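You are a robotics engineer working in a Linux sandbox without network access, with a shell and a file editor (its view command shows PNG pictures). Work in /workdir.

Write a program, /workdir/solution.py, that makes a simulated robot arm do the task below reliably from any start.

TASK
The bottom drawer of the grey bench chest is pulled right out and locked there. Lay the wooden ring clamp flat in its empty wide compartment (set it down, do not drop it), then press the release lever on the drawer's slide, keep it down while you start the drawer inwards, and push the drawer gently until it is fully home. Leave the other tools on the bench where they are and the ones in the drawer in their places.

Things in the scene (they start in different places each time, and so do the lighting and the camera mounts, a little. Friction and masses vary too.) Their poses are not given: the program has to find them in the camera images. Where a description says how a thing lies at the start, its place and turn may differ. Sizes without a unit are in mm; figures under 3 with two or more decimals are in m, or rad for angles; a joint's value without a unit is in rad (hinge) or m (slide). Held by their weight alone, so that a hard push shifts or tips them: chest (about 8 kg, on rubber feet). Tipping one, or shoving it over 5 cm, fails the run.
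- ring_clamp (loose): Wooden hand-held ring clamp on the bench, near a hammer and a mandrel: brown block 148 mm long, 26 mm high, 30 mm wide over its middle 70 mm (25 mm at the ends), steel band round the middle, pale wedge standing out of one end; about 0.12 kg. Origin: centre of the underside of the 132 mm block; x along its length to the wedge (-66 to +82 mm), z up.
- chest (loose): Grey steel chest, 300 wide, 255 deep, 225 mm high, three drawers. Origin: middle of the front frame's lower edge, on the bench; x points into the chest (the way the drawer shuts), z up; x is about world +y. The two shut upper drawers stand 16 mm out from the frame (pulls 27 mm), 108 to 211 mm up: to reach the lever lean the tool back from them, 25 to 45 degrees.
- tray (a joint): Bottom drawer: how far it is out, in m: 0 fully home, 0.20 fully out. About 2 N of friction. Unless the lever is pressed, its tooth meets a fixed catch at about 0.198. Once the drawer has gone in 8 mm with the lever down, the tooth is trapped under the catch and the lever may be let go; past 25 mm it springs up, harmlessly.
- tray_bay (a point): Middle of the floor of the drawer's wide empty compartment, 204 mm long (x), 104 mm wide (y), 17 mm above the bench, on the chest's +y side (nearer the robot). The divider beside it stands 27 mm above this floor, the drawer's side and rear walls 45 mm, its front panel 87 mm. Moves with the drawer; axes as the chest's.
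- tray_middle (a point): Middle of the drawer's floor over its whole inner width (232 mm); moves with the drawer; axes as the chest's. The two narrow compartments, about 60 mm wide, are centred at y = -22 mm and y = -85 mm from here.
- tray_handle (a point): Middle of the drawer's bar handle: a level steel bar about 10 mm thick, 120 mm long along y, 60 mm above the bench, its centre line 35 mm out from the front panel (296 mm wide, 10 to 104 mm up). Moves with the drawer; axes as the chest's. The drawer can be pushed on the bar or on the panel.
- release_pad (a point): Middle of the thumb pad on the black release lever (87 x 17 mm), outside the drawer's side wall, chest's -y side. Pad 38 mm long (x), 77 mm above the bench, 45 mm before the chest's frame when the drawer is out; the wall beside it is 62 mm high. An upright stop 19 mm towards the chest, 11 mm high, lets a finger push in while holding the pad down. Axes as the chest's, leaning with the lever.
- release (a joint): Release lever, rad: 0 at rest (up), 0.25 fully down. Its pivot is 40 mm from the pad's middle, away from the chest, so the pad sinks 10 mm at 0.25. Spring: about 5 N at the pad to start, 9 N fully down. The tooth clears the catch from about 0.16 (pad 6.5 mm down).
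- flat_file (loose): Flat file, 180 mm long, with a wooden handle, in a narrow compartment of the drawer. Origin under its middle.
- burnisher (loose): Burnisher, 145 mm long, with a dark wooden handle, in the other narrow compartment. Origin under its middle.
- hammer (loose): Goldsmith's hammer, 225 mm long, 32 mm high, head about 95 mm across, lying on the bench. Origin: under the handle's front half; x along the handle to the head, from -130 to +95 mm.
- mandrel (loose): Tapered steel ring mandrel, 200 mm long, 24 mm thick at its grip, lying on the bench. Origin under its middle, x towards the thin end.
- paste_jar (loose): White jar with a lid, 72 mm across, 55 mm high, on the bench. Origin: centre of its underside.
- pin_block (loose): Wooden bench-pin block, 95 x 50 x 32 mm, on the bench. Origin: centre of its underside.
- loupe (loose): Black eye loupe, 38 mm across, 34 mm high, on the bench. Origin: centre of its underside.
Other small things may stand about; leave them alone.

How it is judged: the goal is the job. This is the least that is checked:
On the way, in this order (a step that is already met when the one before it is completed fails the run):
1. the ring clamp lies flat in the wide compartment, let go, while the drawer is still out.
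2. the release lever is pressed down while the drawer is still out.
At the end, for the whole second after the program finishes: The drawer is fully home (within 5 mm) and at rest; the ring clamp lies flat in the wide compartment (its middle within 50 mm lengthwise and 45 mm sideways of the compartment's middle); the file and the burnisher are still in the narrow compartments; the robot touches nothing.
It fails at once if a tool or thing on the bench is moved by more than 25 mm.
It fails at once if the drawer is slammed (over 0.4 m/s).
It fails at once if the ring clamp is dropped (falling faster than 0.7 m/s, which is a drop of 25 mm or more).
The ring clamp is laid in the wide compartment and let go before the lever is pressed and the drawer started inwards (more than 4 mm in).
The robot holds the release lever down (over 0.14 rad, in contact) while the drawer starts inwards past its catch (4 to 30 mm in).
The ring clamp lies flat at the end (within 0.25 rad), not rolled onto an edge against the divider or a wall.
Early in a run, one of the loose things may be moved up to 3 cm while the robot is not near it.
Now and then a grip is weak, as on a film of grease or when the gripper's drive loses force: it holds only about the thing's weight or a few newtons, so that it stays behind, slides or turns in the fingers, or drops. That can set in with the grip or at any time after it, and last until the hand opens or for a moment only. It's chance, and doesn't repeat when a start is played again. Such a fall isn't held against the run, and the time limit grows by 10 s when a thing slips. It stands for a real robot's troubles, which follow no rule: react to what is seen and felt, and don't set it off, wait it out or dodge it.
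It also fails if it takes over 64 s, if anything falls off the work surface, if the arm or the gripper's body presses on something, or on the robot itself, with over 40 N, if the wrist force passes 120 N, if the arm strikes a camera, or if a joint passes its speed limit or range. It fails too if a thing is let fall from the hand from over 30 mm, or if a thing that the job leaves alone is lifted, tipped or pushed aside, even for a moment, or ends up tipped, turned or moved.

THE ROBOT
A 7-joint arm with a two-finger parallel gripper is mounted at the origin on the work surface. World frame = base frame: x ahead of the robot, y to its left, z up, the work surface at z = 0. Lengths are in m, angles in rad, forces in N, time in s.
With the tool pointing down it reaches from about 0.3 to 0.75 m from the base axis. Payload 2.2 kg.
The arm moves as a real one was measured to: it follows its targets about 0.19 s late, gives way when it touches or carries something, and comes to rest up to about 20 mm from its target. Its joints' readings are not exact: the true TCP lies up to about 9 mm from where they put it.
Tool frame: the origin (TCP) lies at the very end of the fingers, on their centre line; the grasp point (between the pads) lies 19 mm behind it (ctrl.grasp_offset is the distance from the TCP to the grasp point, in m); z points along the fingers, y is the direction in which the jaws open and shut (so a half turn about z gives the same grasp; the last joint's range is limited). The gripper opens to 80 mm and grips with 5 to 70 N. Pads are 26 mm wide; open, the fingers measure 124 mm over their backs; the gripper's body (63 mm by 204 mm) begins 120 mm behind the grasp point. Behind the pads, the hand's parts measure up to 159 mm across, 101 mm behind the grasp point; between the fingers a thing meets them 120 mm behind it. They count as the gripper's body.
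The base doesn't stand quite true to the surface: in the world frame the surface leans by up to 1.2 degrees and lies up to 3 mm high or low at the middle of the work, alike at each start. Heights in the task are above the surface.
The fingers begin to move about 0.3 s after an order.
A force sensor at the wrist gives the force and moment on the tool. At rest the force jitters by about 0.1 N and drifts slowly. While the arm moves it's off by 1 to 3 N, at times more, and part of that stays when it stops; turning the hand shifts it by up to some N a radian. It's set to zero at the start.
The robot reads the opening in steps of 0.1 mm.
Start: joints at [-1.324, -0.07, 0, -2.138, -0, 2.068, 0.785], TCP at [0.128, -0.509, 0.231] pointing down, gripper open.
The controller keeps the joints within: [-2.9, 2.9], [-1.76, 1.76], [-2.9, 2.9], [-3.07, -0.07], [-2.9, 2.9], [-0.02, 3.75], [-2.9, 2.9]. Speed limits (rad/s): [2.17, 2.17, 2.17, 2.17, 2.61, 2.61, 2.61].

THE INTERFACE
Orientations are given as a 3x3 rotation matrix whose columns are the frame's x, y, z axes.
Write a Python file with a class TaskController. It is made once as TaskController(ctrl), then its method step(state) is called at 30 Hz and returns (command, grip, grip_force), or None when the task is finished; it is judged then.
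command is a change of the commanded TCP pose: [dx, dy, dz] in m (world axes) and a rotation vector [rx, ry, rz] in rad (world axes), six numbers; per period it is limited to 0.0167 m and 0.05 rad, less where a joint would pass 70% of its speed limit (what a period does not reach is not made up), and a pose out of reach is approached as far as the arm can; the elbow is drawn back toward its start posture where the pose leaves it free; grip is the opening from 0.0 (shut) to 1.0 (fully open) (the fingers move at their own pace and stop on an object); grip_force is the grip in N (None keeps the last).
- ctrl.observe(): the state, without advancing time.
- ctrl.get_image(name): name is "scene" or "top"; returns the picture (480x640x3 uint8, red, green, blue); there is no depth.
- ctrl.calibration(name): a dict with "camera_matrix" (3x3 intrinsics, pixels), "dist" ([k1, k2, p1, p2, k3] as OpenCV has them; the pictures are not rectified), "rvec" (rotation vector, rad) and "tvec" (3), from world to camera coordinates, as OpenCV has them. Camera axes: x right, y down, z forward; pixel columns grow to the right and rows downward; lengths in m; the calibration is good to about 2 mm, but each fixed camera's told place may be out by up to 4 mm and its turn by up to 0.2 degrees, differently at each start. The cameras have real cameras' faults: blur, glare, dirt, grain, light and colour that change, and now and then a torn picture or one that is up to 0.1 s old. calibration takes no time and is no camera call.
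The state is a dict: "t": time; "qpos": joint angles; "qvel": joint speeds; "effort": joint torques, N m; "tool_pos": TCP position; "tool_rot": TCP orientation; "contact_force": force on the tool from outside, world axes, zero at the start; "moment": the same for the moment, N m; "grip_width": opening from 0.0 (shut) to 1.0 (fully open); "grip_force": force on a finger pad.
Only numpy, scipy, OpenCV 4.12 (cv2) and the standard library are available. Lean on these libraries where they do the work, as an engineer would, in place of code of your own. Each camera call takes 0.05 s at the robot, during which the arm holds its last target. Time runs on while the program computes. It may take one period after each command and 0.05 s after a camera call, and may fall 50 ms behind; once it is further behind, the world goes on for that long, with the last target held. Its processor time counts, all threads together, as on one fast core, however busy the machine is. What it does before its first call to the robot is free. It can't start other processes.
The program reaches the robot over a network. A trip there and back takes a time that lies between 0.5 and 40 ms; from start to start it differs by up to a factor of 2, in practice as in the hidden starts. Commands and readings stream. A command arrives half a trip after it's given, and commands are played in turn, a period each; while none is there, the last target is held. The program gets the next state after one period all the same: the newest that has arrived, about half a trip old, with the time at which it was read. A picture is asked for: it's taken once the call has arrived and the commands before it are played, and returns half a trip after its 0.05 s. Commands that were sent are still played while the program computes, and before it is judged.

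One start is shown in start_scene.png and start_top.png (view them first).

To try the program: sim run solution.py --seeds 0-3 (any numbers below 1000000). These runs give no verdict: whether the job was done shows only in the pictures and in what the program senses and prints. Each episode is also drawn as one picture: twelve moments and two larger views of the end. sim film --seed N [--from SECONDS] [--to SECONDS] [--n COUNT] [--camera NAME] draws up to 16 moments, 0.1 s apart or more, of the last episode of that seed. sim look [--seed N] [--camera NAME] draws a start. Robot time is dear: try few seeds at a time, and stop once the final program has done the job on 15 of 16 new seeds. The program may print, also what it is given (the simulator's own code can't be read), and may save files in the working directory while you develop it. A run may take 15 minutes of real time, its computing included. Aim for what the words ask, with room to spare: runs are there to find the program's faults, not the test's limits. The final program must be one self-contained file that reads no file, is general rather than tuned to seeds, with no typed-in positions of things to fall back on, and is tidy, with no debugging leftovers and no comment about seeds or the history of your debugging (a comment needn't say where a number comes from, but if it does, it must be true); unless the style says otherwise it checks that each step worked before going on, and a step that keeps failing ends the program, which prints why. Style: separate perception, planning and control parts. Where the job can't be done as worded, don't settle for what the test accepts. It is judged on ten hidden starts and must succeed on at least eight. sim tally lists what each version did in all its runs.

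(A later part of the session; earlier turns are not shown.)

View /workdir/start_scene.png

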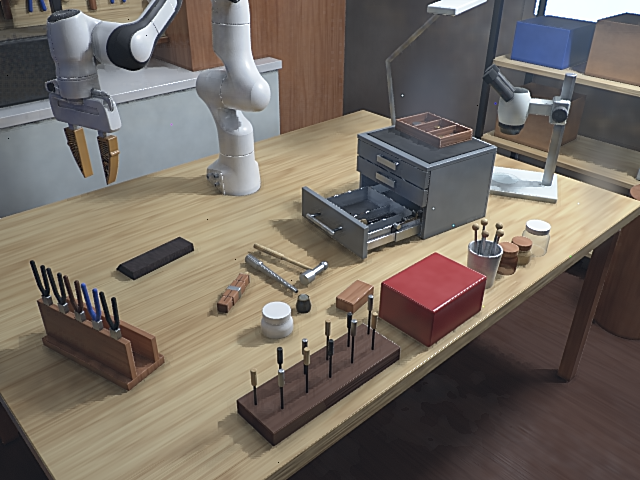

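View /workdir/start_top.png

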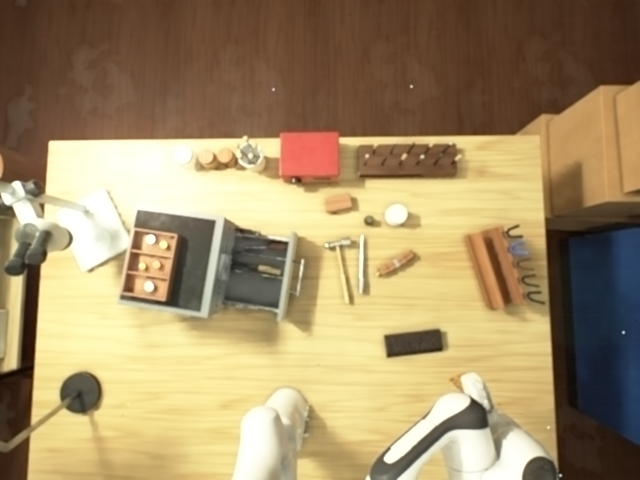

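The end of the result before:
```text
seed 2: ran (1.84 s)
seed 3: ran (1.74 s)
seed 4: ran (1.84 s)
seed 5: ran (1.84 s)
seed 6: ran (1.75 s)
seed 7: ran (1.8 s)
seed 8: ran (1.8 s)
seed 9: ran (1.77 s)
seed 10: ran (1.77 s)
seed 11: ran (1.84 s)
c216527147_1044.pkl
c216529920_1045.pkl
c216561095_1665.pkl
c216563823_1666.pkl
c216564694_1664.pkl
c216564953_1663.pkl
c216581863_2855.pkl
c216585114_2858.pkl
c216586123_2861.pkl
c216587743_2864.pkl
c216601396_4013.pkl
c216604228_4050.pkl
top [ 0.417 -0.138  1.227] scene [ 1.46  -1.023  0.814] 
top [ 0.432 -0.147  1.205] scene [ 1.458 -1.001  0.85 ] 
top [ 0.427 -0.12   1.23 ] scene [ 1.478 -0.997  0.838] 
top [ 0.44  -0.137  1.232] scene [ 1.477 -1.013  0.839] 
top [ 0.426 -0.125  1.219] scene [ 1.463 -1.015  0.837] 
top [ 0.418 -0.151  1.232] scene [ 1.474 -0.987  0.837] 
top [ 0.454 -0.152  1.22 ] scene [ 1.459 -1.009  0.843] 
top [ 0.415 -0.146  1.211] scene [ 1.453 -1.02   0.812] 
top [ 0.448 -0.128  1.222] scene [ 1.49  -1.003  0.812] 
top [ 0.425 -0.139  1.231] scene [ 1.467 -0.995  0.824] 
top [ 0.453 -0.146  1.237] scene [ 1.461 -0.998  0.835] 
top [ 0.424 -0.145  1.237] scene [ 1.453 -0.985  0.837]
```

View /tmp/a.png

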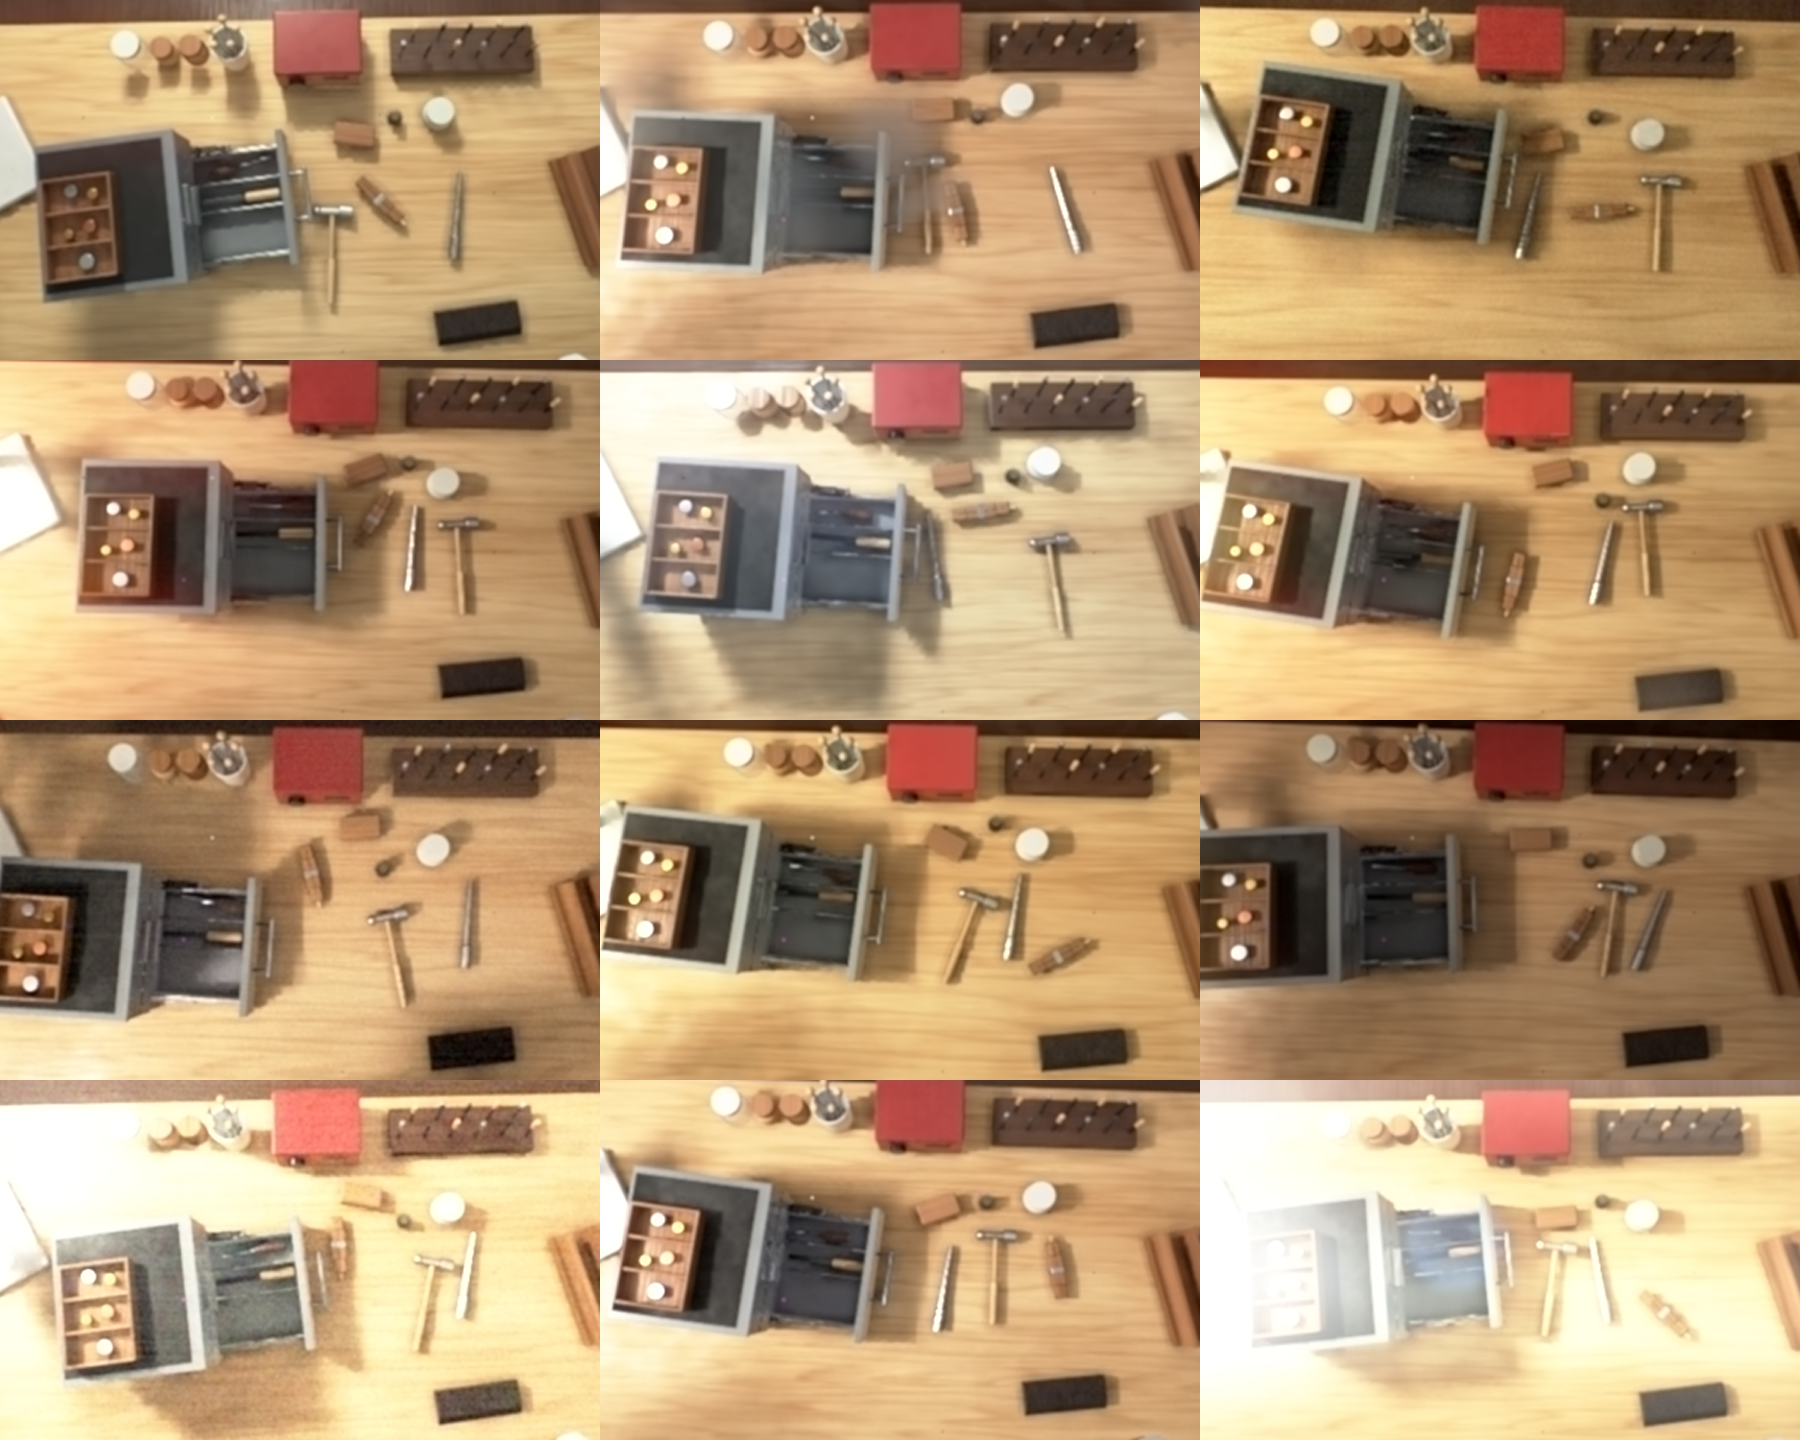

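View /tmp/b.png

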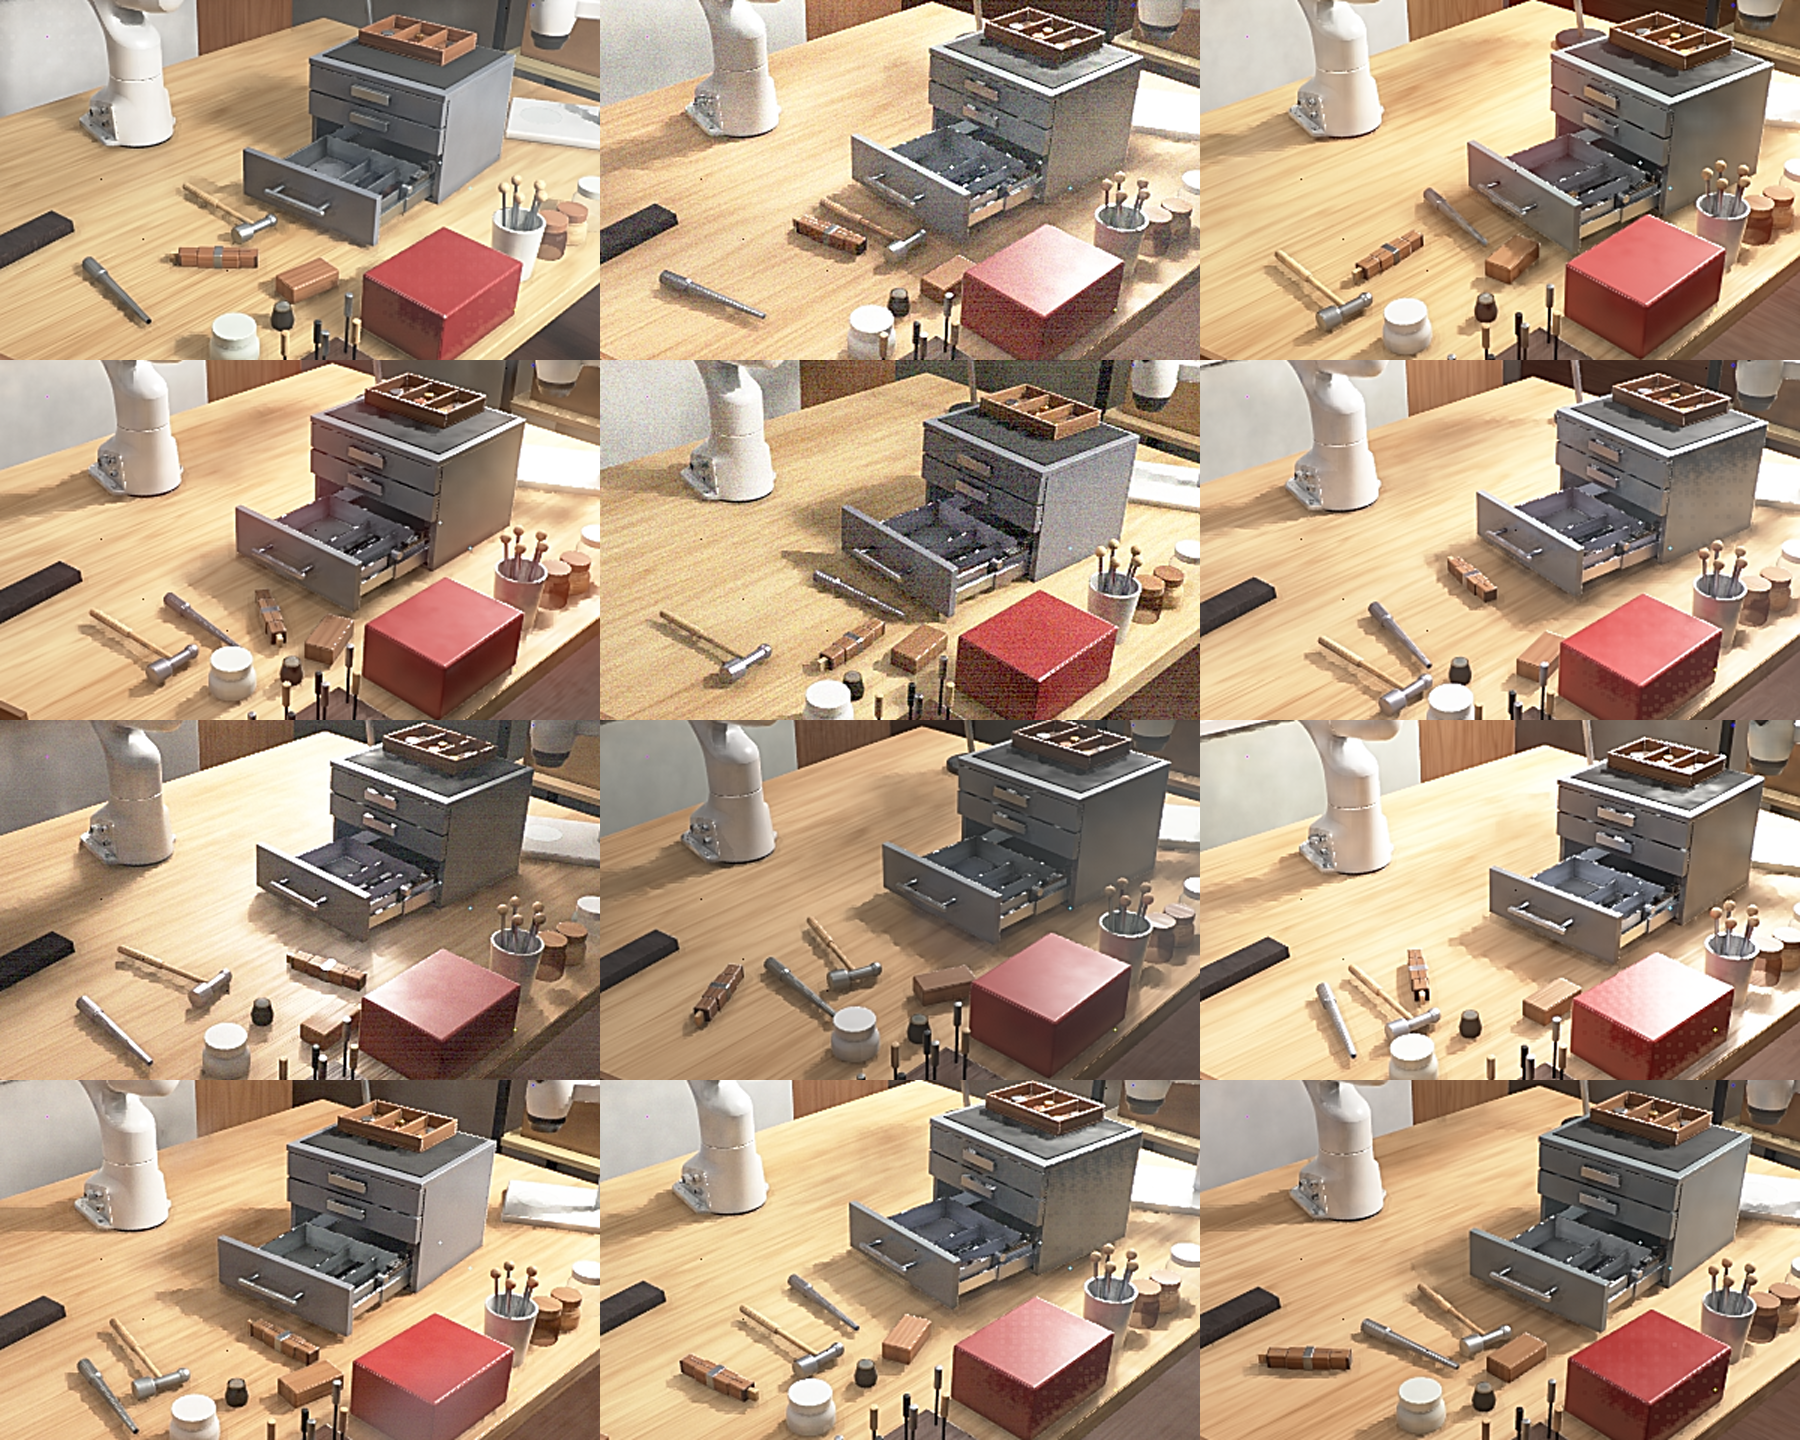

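```bash
cd /workdir; cat > dev0.py <<'E'
import pickle,glob,cv2,numpy as np
from scipy.optimize import least_squares
from scipy.ndimage import map_coordinates
from scipy.spatial.transform import Rotation as Rot
D=[pickle.load(open(f,'rb')) for f in sorted(glob.glob('data/c*.pkl'))]
class Cam:
    def __init__(s,c):
        s.K=c['camera_matrix'];s.R=cv2.Rodrigues(c['rvec'])[0];s.t=c['tvec'];s.c=-s.R.T@s.t
    def p(s,X):
        q=(X@s.R.T+s.t)@s.K.T;return q[...,:2]/q[...,2:]
    def back(s,uv,z):
        d=s.R.T@np.linalg.solve(s.K,[*uv,1]);return s.c+d*(z-s.c[2])/d[2]
def img(d,n): return np.median(np.array(d[n]),0).astype(np.uint8)
E
python3 - <<'E'
from dev0 import *
for k,name in((0,'a'),(5,'b')):
    a=img(D[k],'scene')[110:280,290:500,::-1]
    a=(255*(a/255.)**.75).astype(np.uint8)
    cv2.imwrite('/tmp/%s.png'%name,cv2.resize(a,None,fx=7,fy=7,interpolation=cv2.INTER_CUBIC))
E
```

View /tmp/a.png

View /tmp/b.png

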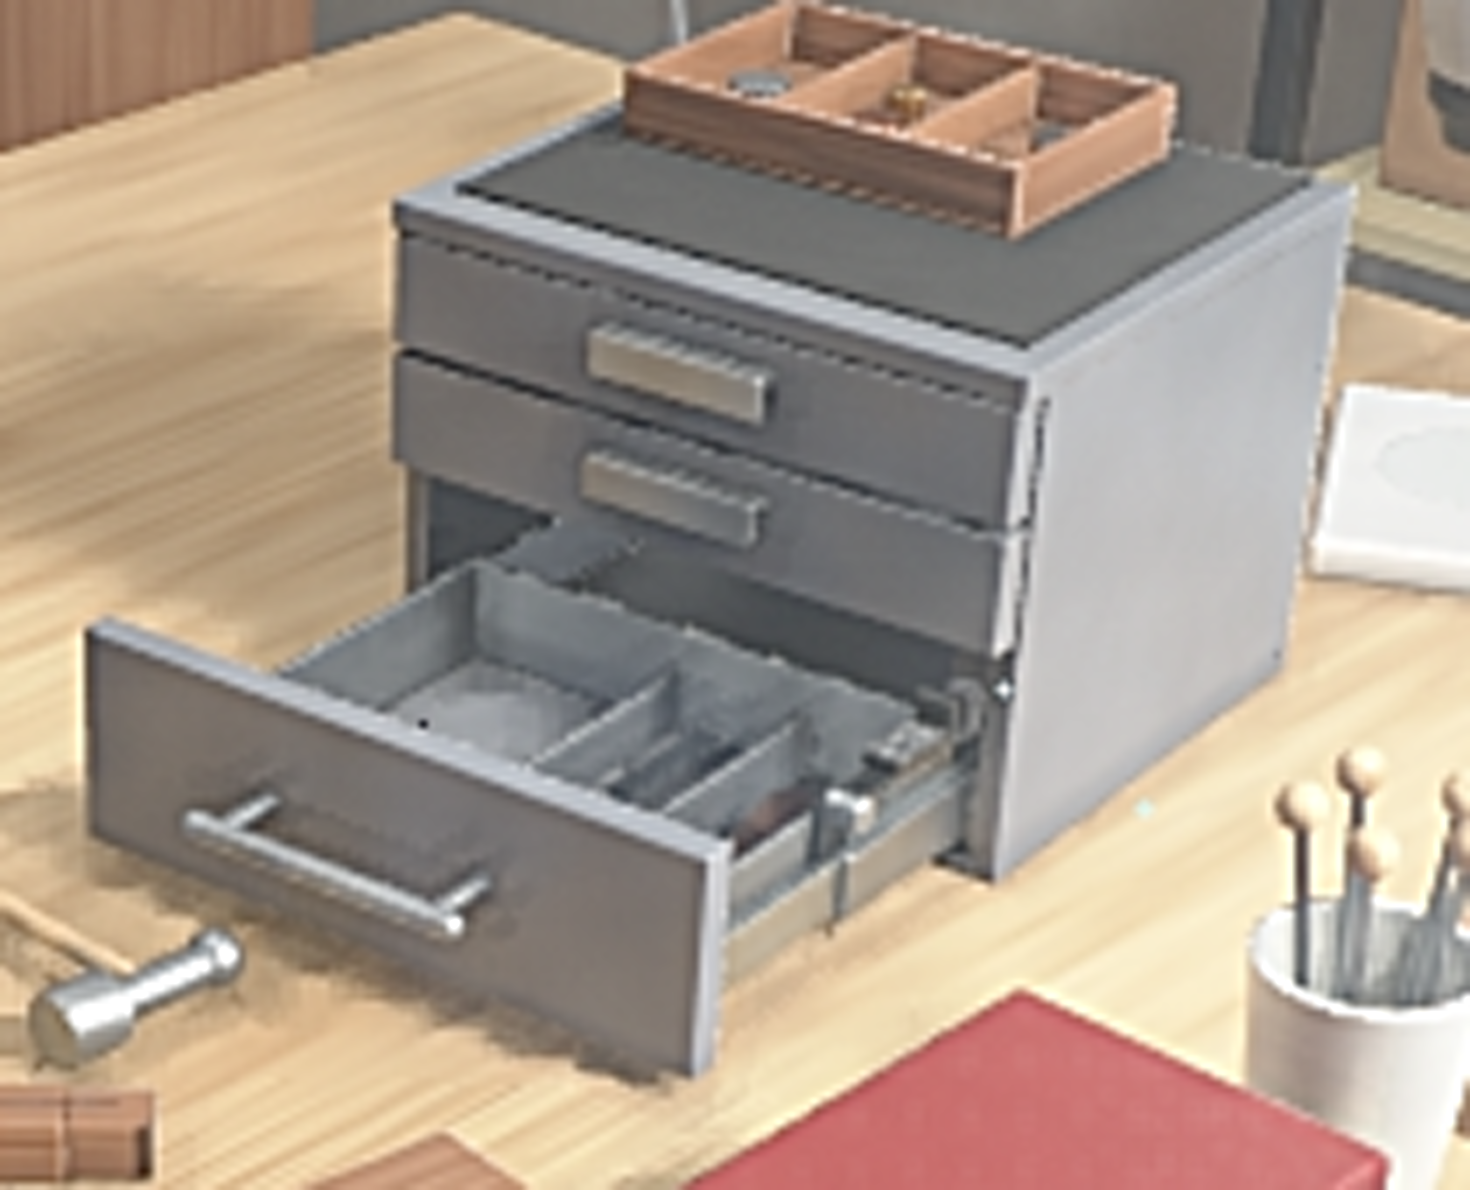

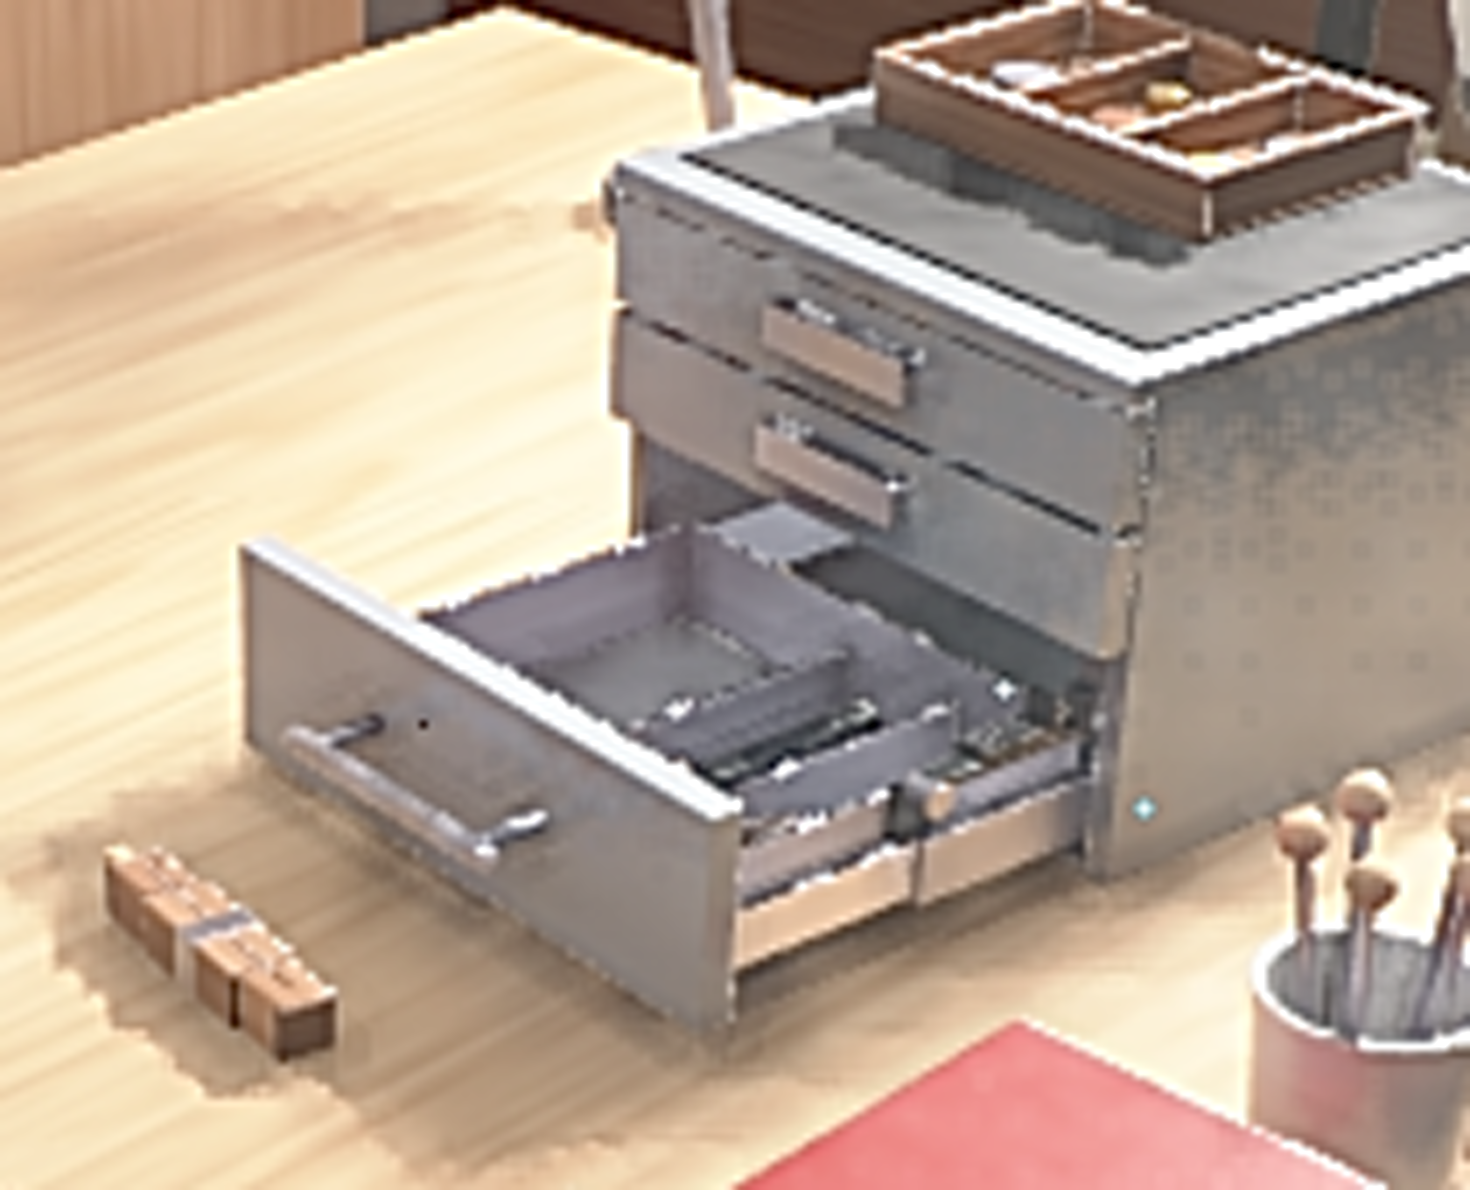

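```bash
cd /workdir; cat > dev1.py <<'E'
from dev0 import *
import time
G0=dict(lf=-16,lb=255,lw=150,lz=225,mf=4,mb=243,mw=138,pf=-216,pb=-200,pw=148,pt=104,pl=10,uw=148,uf=-16,ub=108,ug=159.5,bw=150,bb=255,bz=4,hx=-251,fx=0)
def segs(g,cam):
    globals().update(g)
    S=[((lf,-lw,lz),(lf,lw,lz)),((lf,-lw,lz),(lb,-lw,lz)),((lf,lw,lz),(100 if cam=='scene' else lb,lw,lz)),
       ((mf,-mw,lz),(mf,mw,lz)),((mf,-mw,lz),(mb,-mw,lz)),((mf,mw,lz),(90,mw,lz)),
       ((pf,-pw,pt),(pf,pw,pt)),((pb,-pw,pt),(pb,pw,pt))]
    if cam=='scene':
        S+=[((pf,pw,pl),(pf,pw,pt)),((pf,-pw,pl),(pf,-pw,pt)),((pb,-pw,pl),(pb,-pw,pt)),((pf,-pw,pl),(pf,pw,pl)),
            ((uf,uw,ub),(uf,uw,211)),((uf,-uw,ub),(uf,uw,ub)),((bb,-bw,bz),(bb,-bw,211)),((fx,-bw,bz),(bb,-bw,bz)),((fx,-bw,bz),(fx,-bw,100))]
    else:
        S+=[((lb,-lw,lz),(lb,lw,lz)),((pf,-pw,pt),(pb,-pw,pt)),((pf,pw,pt),(pb,pw,pt))]
    return np.array(S,float)/1000
def samp(S,N):
    P=[];T=[];I=[]
    for i,((a,b),n) in enumerate(zip(S,N)):
        u=(np.arange(n)+1)/(n+1);P.append(a+u[:,None]*(b-a));T.append(np.tile((b-a)/np.linalg.norm(b-a),(n,1)));I+=[i]*n
    return np.vstack(P),np.vstack(T),np.array(I)
def counts(S,step): return np.maximum(1,(np.linalg.norm(S[:,1]-S[:,0],axis=1)/step).astype(int))
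def grads(im,s):
    f=cv2.GaussianBlur(np.log(im.astype(np.float32)+20),(0,0),s)
    return cv2.Sobel(f,-1,1,0)/8,cv2.Sobel(f,-1,0,1)/8
def omaps(im,blur):
    gx,gy=grads(im,1.0);a=(gx*gx).sum(2);b=(gx*gy).sum(2);c=(gy*gy).sum(2);M=[]
    for k in range(12):
        cs,sn=np.float32(np.cos(k*np.pi/12)),np.float32(np.sin(k*np.pi/12))
        n=np.sqrt(np.maximum(a*sn*sn-2*b*cs*sn+c*cs*cs,0));t=np.sqrt(np.maximum(a*cs*cs+2*b*cs*sn+c*sn*sn,0))
        r=np.maximum(n-2*t,0);M.append(cv2.GaussianBlur(r/(r+.06),(0,0),blur))
    return np.array(M)
def Rz(a): return Rot.from_rotvec([0,0,a]).as_matrix()
def coarse(d):
    X,Y=np.meshgrid(np.arange(.36,.70,.008),np.arange(.06,.38,.008));O=np.c_[X.ravel(),Y.ravel(),0*X.ravel()]
    yaws=np.radians(np.arange(66,115,2.5));sc=np.zeros((len(yaws),len(O)))
    for n in('top','scene'):
        c=Cam(d['cal'][n]);M=omaps(img(d,n),1.5);S=segs(G0,n);P,T,_=samp(S,counts(S,.04))
        for i,a in enumerate(yaws):
            p=P@Rz(a).T;t=T@Rz(a).T;m=O.mean(0);dd=c.p(p+m+.01*t)-c.p(p+m);k=np.round(np.arctan2(dd[:,1],dd[:,0])*12/np.pi).astype(int)%12
            uv=np.round(c.p(O[:,None]+p)).astype(int);sc[i]+=M[k,uv[...,1].clip(0,479),uv[...,0].clip(0,639)].mean(1)
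    i,j=np.unravel_index(sc.argmax(),sc.shape);return np.r_[O[j],0,0,yaws[i]],sc.max()
def W(p,P): return P@(Rot.from_rotvec([p[3],p[4],0]).as_matrix()@Rz(p[5])).T+p[:3]
def meas(c,g,Pw,Pw2,rng,sh):
    u=c.p(Pw)+sh;t=c.p(Pw2)+sh-u;t/=np.linalg.norm(t,axis=1)[:,None];n=np.c_[-t[:,1],t[:,0]]
    o=np.arange(-rng,rng+.01,.25);q=(u[:,None]+o[:,None]*n[:,None]).astype(np.float32)
    r=0
    for s in(-1.5,0,1.5):
        qq=(q+s*t[:,None]).astype(np.float32)
        r=r+cv2.remap(g[0],qq,None,cv2.INTER_CUBIC)*n[:,0,None,None]+cv2.remap(g[1],qq,None,cv2.INTER_CUBIC)*n[:,1,None,None]
    r=np.linalg.norm(r,axis=2)/3
    pk=np.zeros_like(r);pk[:,1:-1]=r[:,1:-1]*(r[:,1:-1]>r[:,:-2])*(r[:,1:-1]>=r[:,2:])
    k=(pk*np.exp(-.5*(o/rng*1.5)**2)).argmax(1);v=pk[np.arange(len(k)),k]
    return u+o[k,None]*n,n,v/(v+8)
def lgrads(im):
    f=cv2.GaussianBlur(im.astype(np.float32),(0,0),.7);return cv2.Sobel(f,-1,1,0)/8,cv2.Sobel(f,-1,0,1)/8
if __name__=='__main__':
    t=time.time();C=[coarse(d) for d in D];print(time.time()-t)
    for c in C: print(c[0].round(3),c[1])
    ps=np.array([np.r_[c[0],0,0,0,0] for c in C]);g=dict(G0)
    free=['lf','lb','lw','mf','mw','pf','pb','uf','bb','bz','fx','uw']
    cams=[{n:Cam(d['cal'][n]) for n in d['cal']} for d in D];GR=[{n:lgrads(img(d,n)) for n in d['cal']} for d in D]
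    N={n:counts(segs(G0,n),.012) for n in('top','scene')}
    for rng in(4,3,2,2,1.5,1.5):
        ms=[]
        for k in range(len(D)):
            for j,n in enumerate(N):
                P,T,I=samp(segs(g,n),N[n]);ms.append((k,j,n,*meas(cams[k][n],GR[k][n],W(ps[k],P),W(ps[k],P+.005*T),rng,ps[k,6+2*j:8+2*j]),I))
        def res(x,raw=False):
            gg=dict(g);gg.update(zip(free,x[:len(free)]*1000));p=x[len(free):].reshape(-1,10);PP={n:samp(segs(gg,n),N[n])[0] for n in N}
            r=[((cams[k][n].p(W(p[k],PP[n]))+p[k,6+2*j:8+2*j]-q)*nn).sum(1)*(1 if raw else w) for k,j,n,q,nn,w,I in ms]
            if raw: return r
            return np.concatenate(r+[p[:,6:].ravel()*.4,(x[:len(free)]*1000-[G0[f] for f in free])*.1,(x[5]+.216)*np.array([3000])])
        x=least_squares(res,np.r_[[g[f]/1000 for f in free],ps.ravel()],loss='soft_l1',f_scale=.4,x_scale='jac',max_nfev=12).x
        g.update(zip(free,x[:len(free)]*1000));ps=x[len(free):].reshape(-1,10)
    print({k:round(float(v),1) for k,v in g.items()});np.set_printoptions(suppress=True,precision=4,linewidth=150);print(ps);print(ps.mean(0),ps.std(0))
    r=res(x,True)
    for n in N:
        I=[m for m in ms if m[2]==n][0][-1];rr=np.array([a for a,m in zip(r,ms) if m[2]==n]);ww=np.array([m[5] for m in ms if m[2]==n])
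        for i in range(I.max()+1):
            md=np.median(rr[:,I==i],1);print(n,(segs(g,n)[i]*1000).round().tolist(),md.mean().round(2),md.std().round(2),ww[:,I==i].mean().round(2))
    pickle.dump((g,ps),open('/tmp/fit.pkl','wb'))
    for j,n in enumerate(N):
        out=[]
        for k in (0,3,7,11):
            im=img(D[k],n)[...,::-1];x0,y0=((100,180) if n=='top' else(280,110));z=cv2.resize(im[y0:y0+170,x0:x0+230],None,fx=4,fy=4,interpolation=cv2.INTER_CUBIC)
            for s in segs(g,n):
                u=(cams[k][n].p(W(ps[k],s))+ps[k,6+2*j:8+2*j]-[x0,y0]+.5)*4-.5;cv2.line(z,*[tuple(a) for a in u.round().astype(int).tolist()],(0,255,0),1)
            out.append(z)
        cv2.imwrite('/tmp/%s.png'%'ab'[j],np.vstack([np.hstack(out[:2]),np.hstack(out[2:])]))
E
time python3 dev1.py
```

View /tmp/a.png

View /tmp/b.png

```text
9.367919445037842
[0.488 0.204 0.    0.    0.    1.676] 0.9880750179290771
[0.504 0.204 0.    0.    0.    1.545] 0.8932280838489532
[0.576 0.18  0.    0.    0.    1.457] 1.125356376171112
[0.52  0.14  0.    0.    0.    1.588] 1.0886949300765991
[0.528 0.172 0.    0.    0.    1.501] 1.007754385471344
[0.504 0.276 0.    0.    0.    1.457] 1.000000923871994
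[0.456 0.268 0.    0.    0.    1.545] 1.0641160011291504
[0.528 0.268 0.    0.    0.    1.501] 1.020210176706314
[0.52  0.26  0.    0.    0.    1.632] 1.0108625888824463
[0.48  0.164 0.    0.    0.    1.676] 0.9742663502693176
[0.512 0.228 0.    0.    0.    1.457] 1.0220761001110077
[0.52  0.212 0.    0.    0.    1.676] 0.8030790388584137
{'lf': -15.5, 'lb': 251.7, 'lw': 150.9, 'lz': 225.0, 'mf': 8.5, 'mb': 243.0, 'mw': 135.9, 'pf': -216.0, 'pb': -199.4, 'pw': 148.0, 'pt': 104.0, 'pl': 10.0, 'uw': 146.8, 'uf': -15.3, 'ub': 108.0, 'ug': 159.5, 'bw': 150.0, 'bb': 254.7, 'bz': -1.5, 'hx': -251.0, 'fx': 0.6}
[[ 0.4859  0.2054 -0.0006  0.0146 -0.0048  1.6842 -0.0561 -0.1311 -0.0602  1.5497]
 [ 0.5121  0.2046 -0.01    0.0005 -0.0078  1.5268 -0.9419  4.4729 -1.2701 -5.9324]
 [ 0.5776  0.1822 -0.0103  0.003  -0.0091  1.4461 -0.3809 -1.4754 -0.5035 -4.1455]
 [ 0.5144  0.1518 -0.0099  0.0043 -0.0054  1.5852  1.8143 -1.9936 -0.687  -0.8359]
 [ 0.5298  0.183  -0.0079  0.0065 -0.0034  1.4988  2.6974  0.5959 -3.7012 -1.4649]
 [ 0.511   0.2781 -0.0124  0.0036 -0.0077  1.4404  0.8253  0.4638 -2.3395 -5.0362]
 [ 0.4563  0.2756 -0.0066  0.0088 -0.0086  1.5272  1.0126 -0.2285 -0.4049 -0.9513]
 [ 0.529   0.2701 -0.0101  0.0024 -0.007   1.484  -0.1742  0.429   0.601  -3.6912]
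 [ 0.5148  0.2648 -0.0073  0.0062 -0.0032  1.6405  1.1969 -0.854   0.3245  1.0233]
 [ 0.4836  0.1689 -0.0111  0.0049 -0.0085  1.6801  0.4231 -0.9853 -1.8    -4.2686]
 [ 0.5127  0.2326 -0.0139  0.0009 -0.0127  1.4583  0.3858  0.2139 -0.2396 -4.0141]
 [ 0.5233  0.2106 -0.0103  0.0039 -0.0045  1.6748 -0.5647 -0.0872 -0.5533 -2.5168]]
[ 0.5125  0.219  -0.0092  0.005  -0.0069  1.5539  0.5198  0.035  -0.8862 -2.5237] [0.0283 0.0425 0.0032 0.0037 0.0026 0.0908 1.0073 1.547  1.1664 2.2878]
top [[-16.0, -151.0, 225.0], [-16.0, 151.0, 225.0]] 0.04 0.17 0.83
top [[-16.0, -151.0, 225.0], [252.0, -151.0, 225.0]] 0.12 0.28 0.61
top [[-16.0, 151.0, 225.0], [252.0, 151.0, 225.0]] -0.03 0.36 0.56
top [[8.0, -136.0, 225.0], [8.0, 136.0, 225.0]] -0.05 0.18 0.86
top [[8.0, -136.0, 225.0], [243.0, -136.0, 225.0]] -0.08 0.24 0.78
top [[8.0, 136.0, 225.0], [90.0, 136.0, 225.0]] -0.12 0.35 0.82
top [[-216.0, -148.0, 104.0], [-216.0, 148.0, 104.0]] 0.51 0.62 0.6
top [[-199.0, -148.0, 104.0], [-199.0, 148.0, 104.0]] -0.06 0.17 0.82
top [[252.0, -151.0, 225.0], [252.0, 151.0, 225.0]] 0.42 0.64 0.66
top [[-216.0, -148.0, 104.0], [-199.0, -148.0, 104.0]] 0.11 0.41 0.61
top [[-216.0, 148.0, 104.0], [-199.0, 148.0, 104.0]] 0.31 0.72 0.54
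scene [[-16.0, -151.0, 225.0], [-16.0, 151.0, 225.0]] -0.04 0.12 0.93
scene [[-16.0, -151.0, 225.0], [252.0, -151.0, 225.0]] -0.1 0.24 0.9
scene [[-16.0, 151.0, 225.0], [100.0, 151.0, 225.0]] 0.51 0.43 0.53
scene [[8.0, -136.0, 225.0], [8.0, 136.0, 225.0]] 0.05 0.13 0.93
scene [[8.0, -136.0, 225.0], [243.0, -136.0, 225.0]] 0.09 0.15 0.92
scene [[8.0, 136.0, 225.0], [90.0, 136.0, 225.0]] 0.46 0.19 0.91
scene [[-216.0, -148.0, 104.0], [-216.0, 148.0, 104.0]] 0.0 0.1 0.91
scene [[-199.0, -148.0, 104.0], [-199.0, 148.0, 104.0]] 0.03 0.13 0.87
scene [[-216.0, 148.0, 10.0], [-216.0, 148.0, 104.0]] -0.22 0.14 0.9
scene [[-216.0, -148.0, 10.0], [-216.0, -148.0, 104.0]] -0.2 0.19 0.57
scene [[-199.0, -148.0, 10.0], [-199.0, -148.0, 104.0]] 0.45 0.13 0.74
scene [[-216.0, -148.0, 10.0], [-216.0, 148.0, 10.0]] -0.01 0.13 0.5
scene [[-15.0, 147.0, 108.0], [-15.0, 147.0, 211.0]] 0.02 0.17 0.91
scene [[-15.0, -147.0, 108.0], [-15.0, 147.0, 108.0]] 0.01 0.02 0.76
scene [[255.0, -150.0, -2.0], [255.0, -150.0, 211.0]] 0.03 0.11 0.87
scene [[1.0, -150.0, -2.0], [255.0, -150.0, -2.0]] 0.03 0.15 0.68
scene [[1.0, -150.0, -2.0], [1.0, -150.0, 100.0]] 0.03 0.12 0.79

real	0m38.933s
user	1m6.276s
sys	0m1.391s
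```

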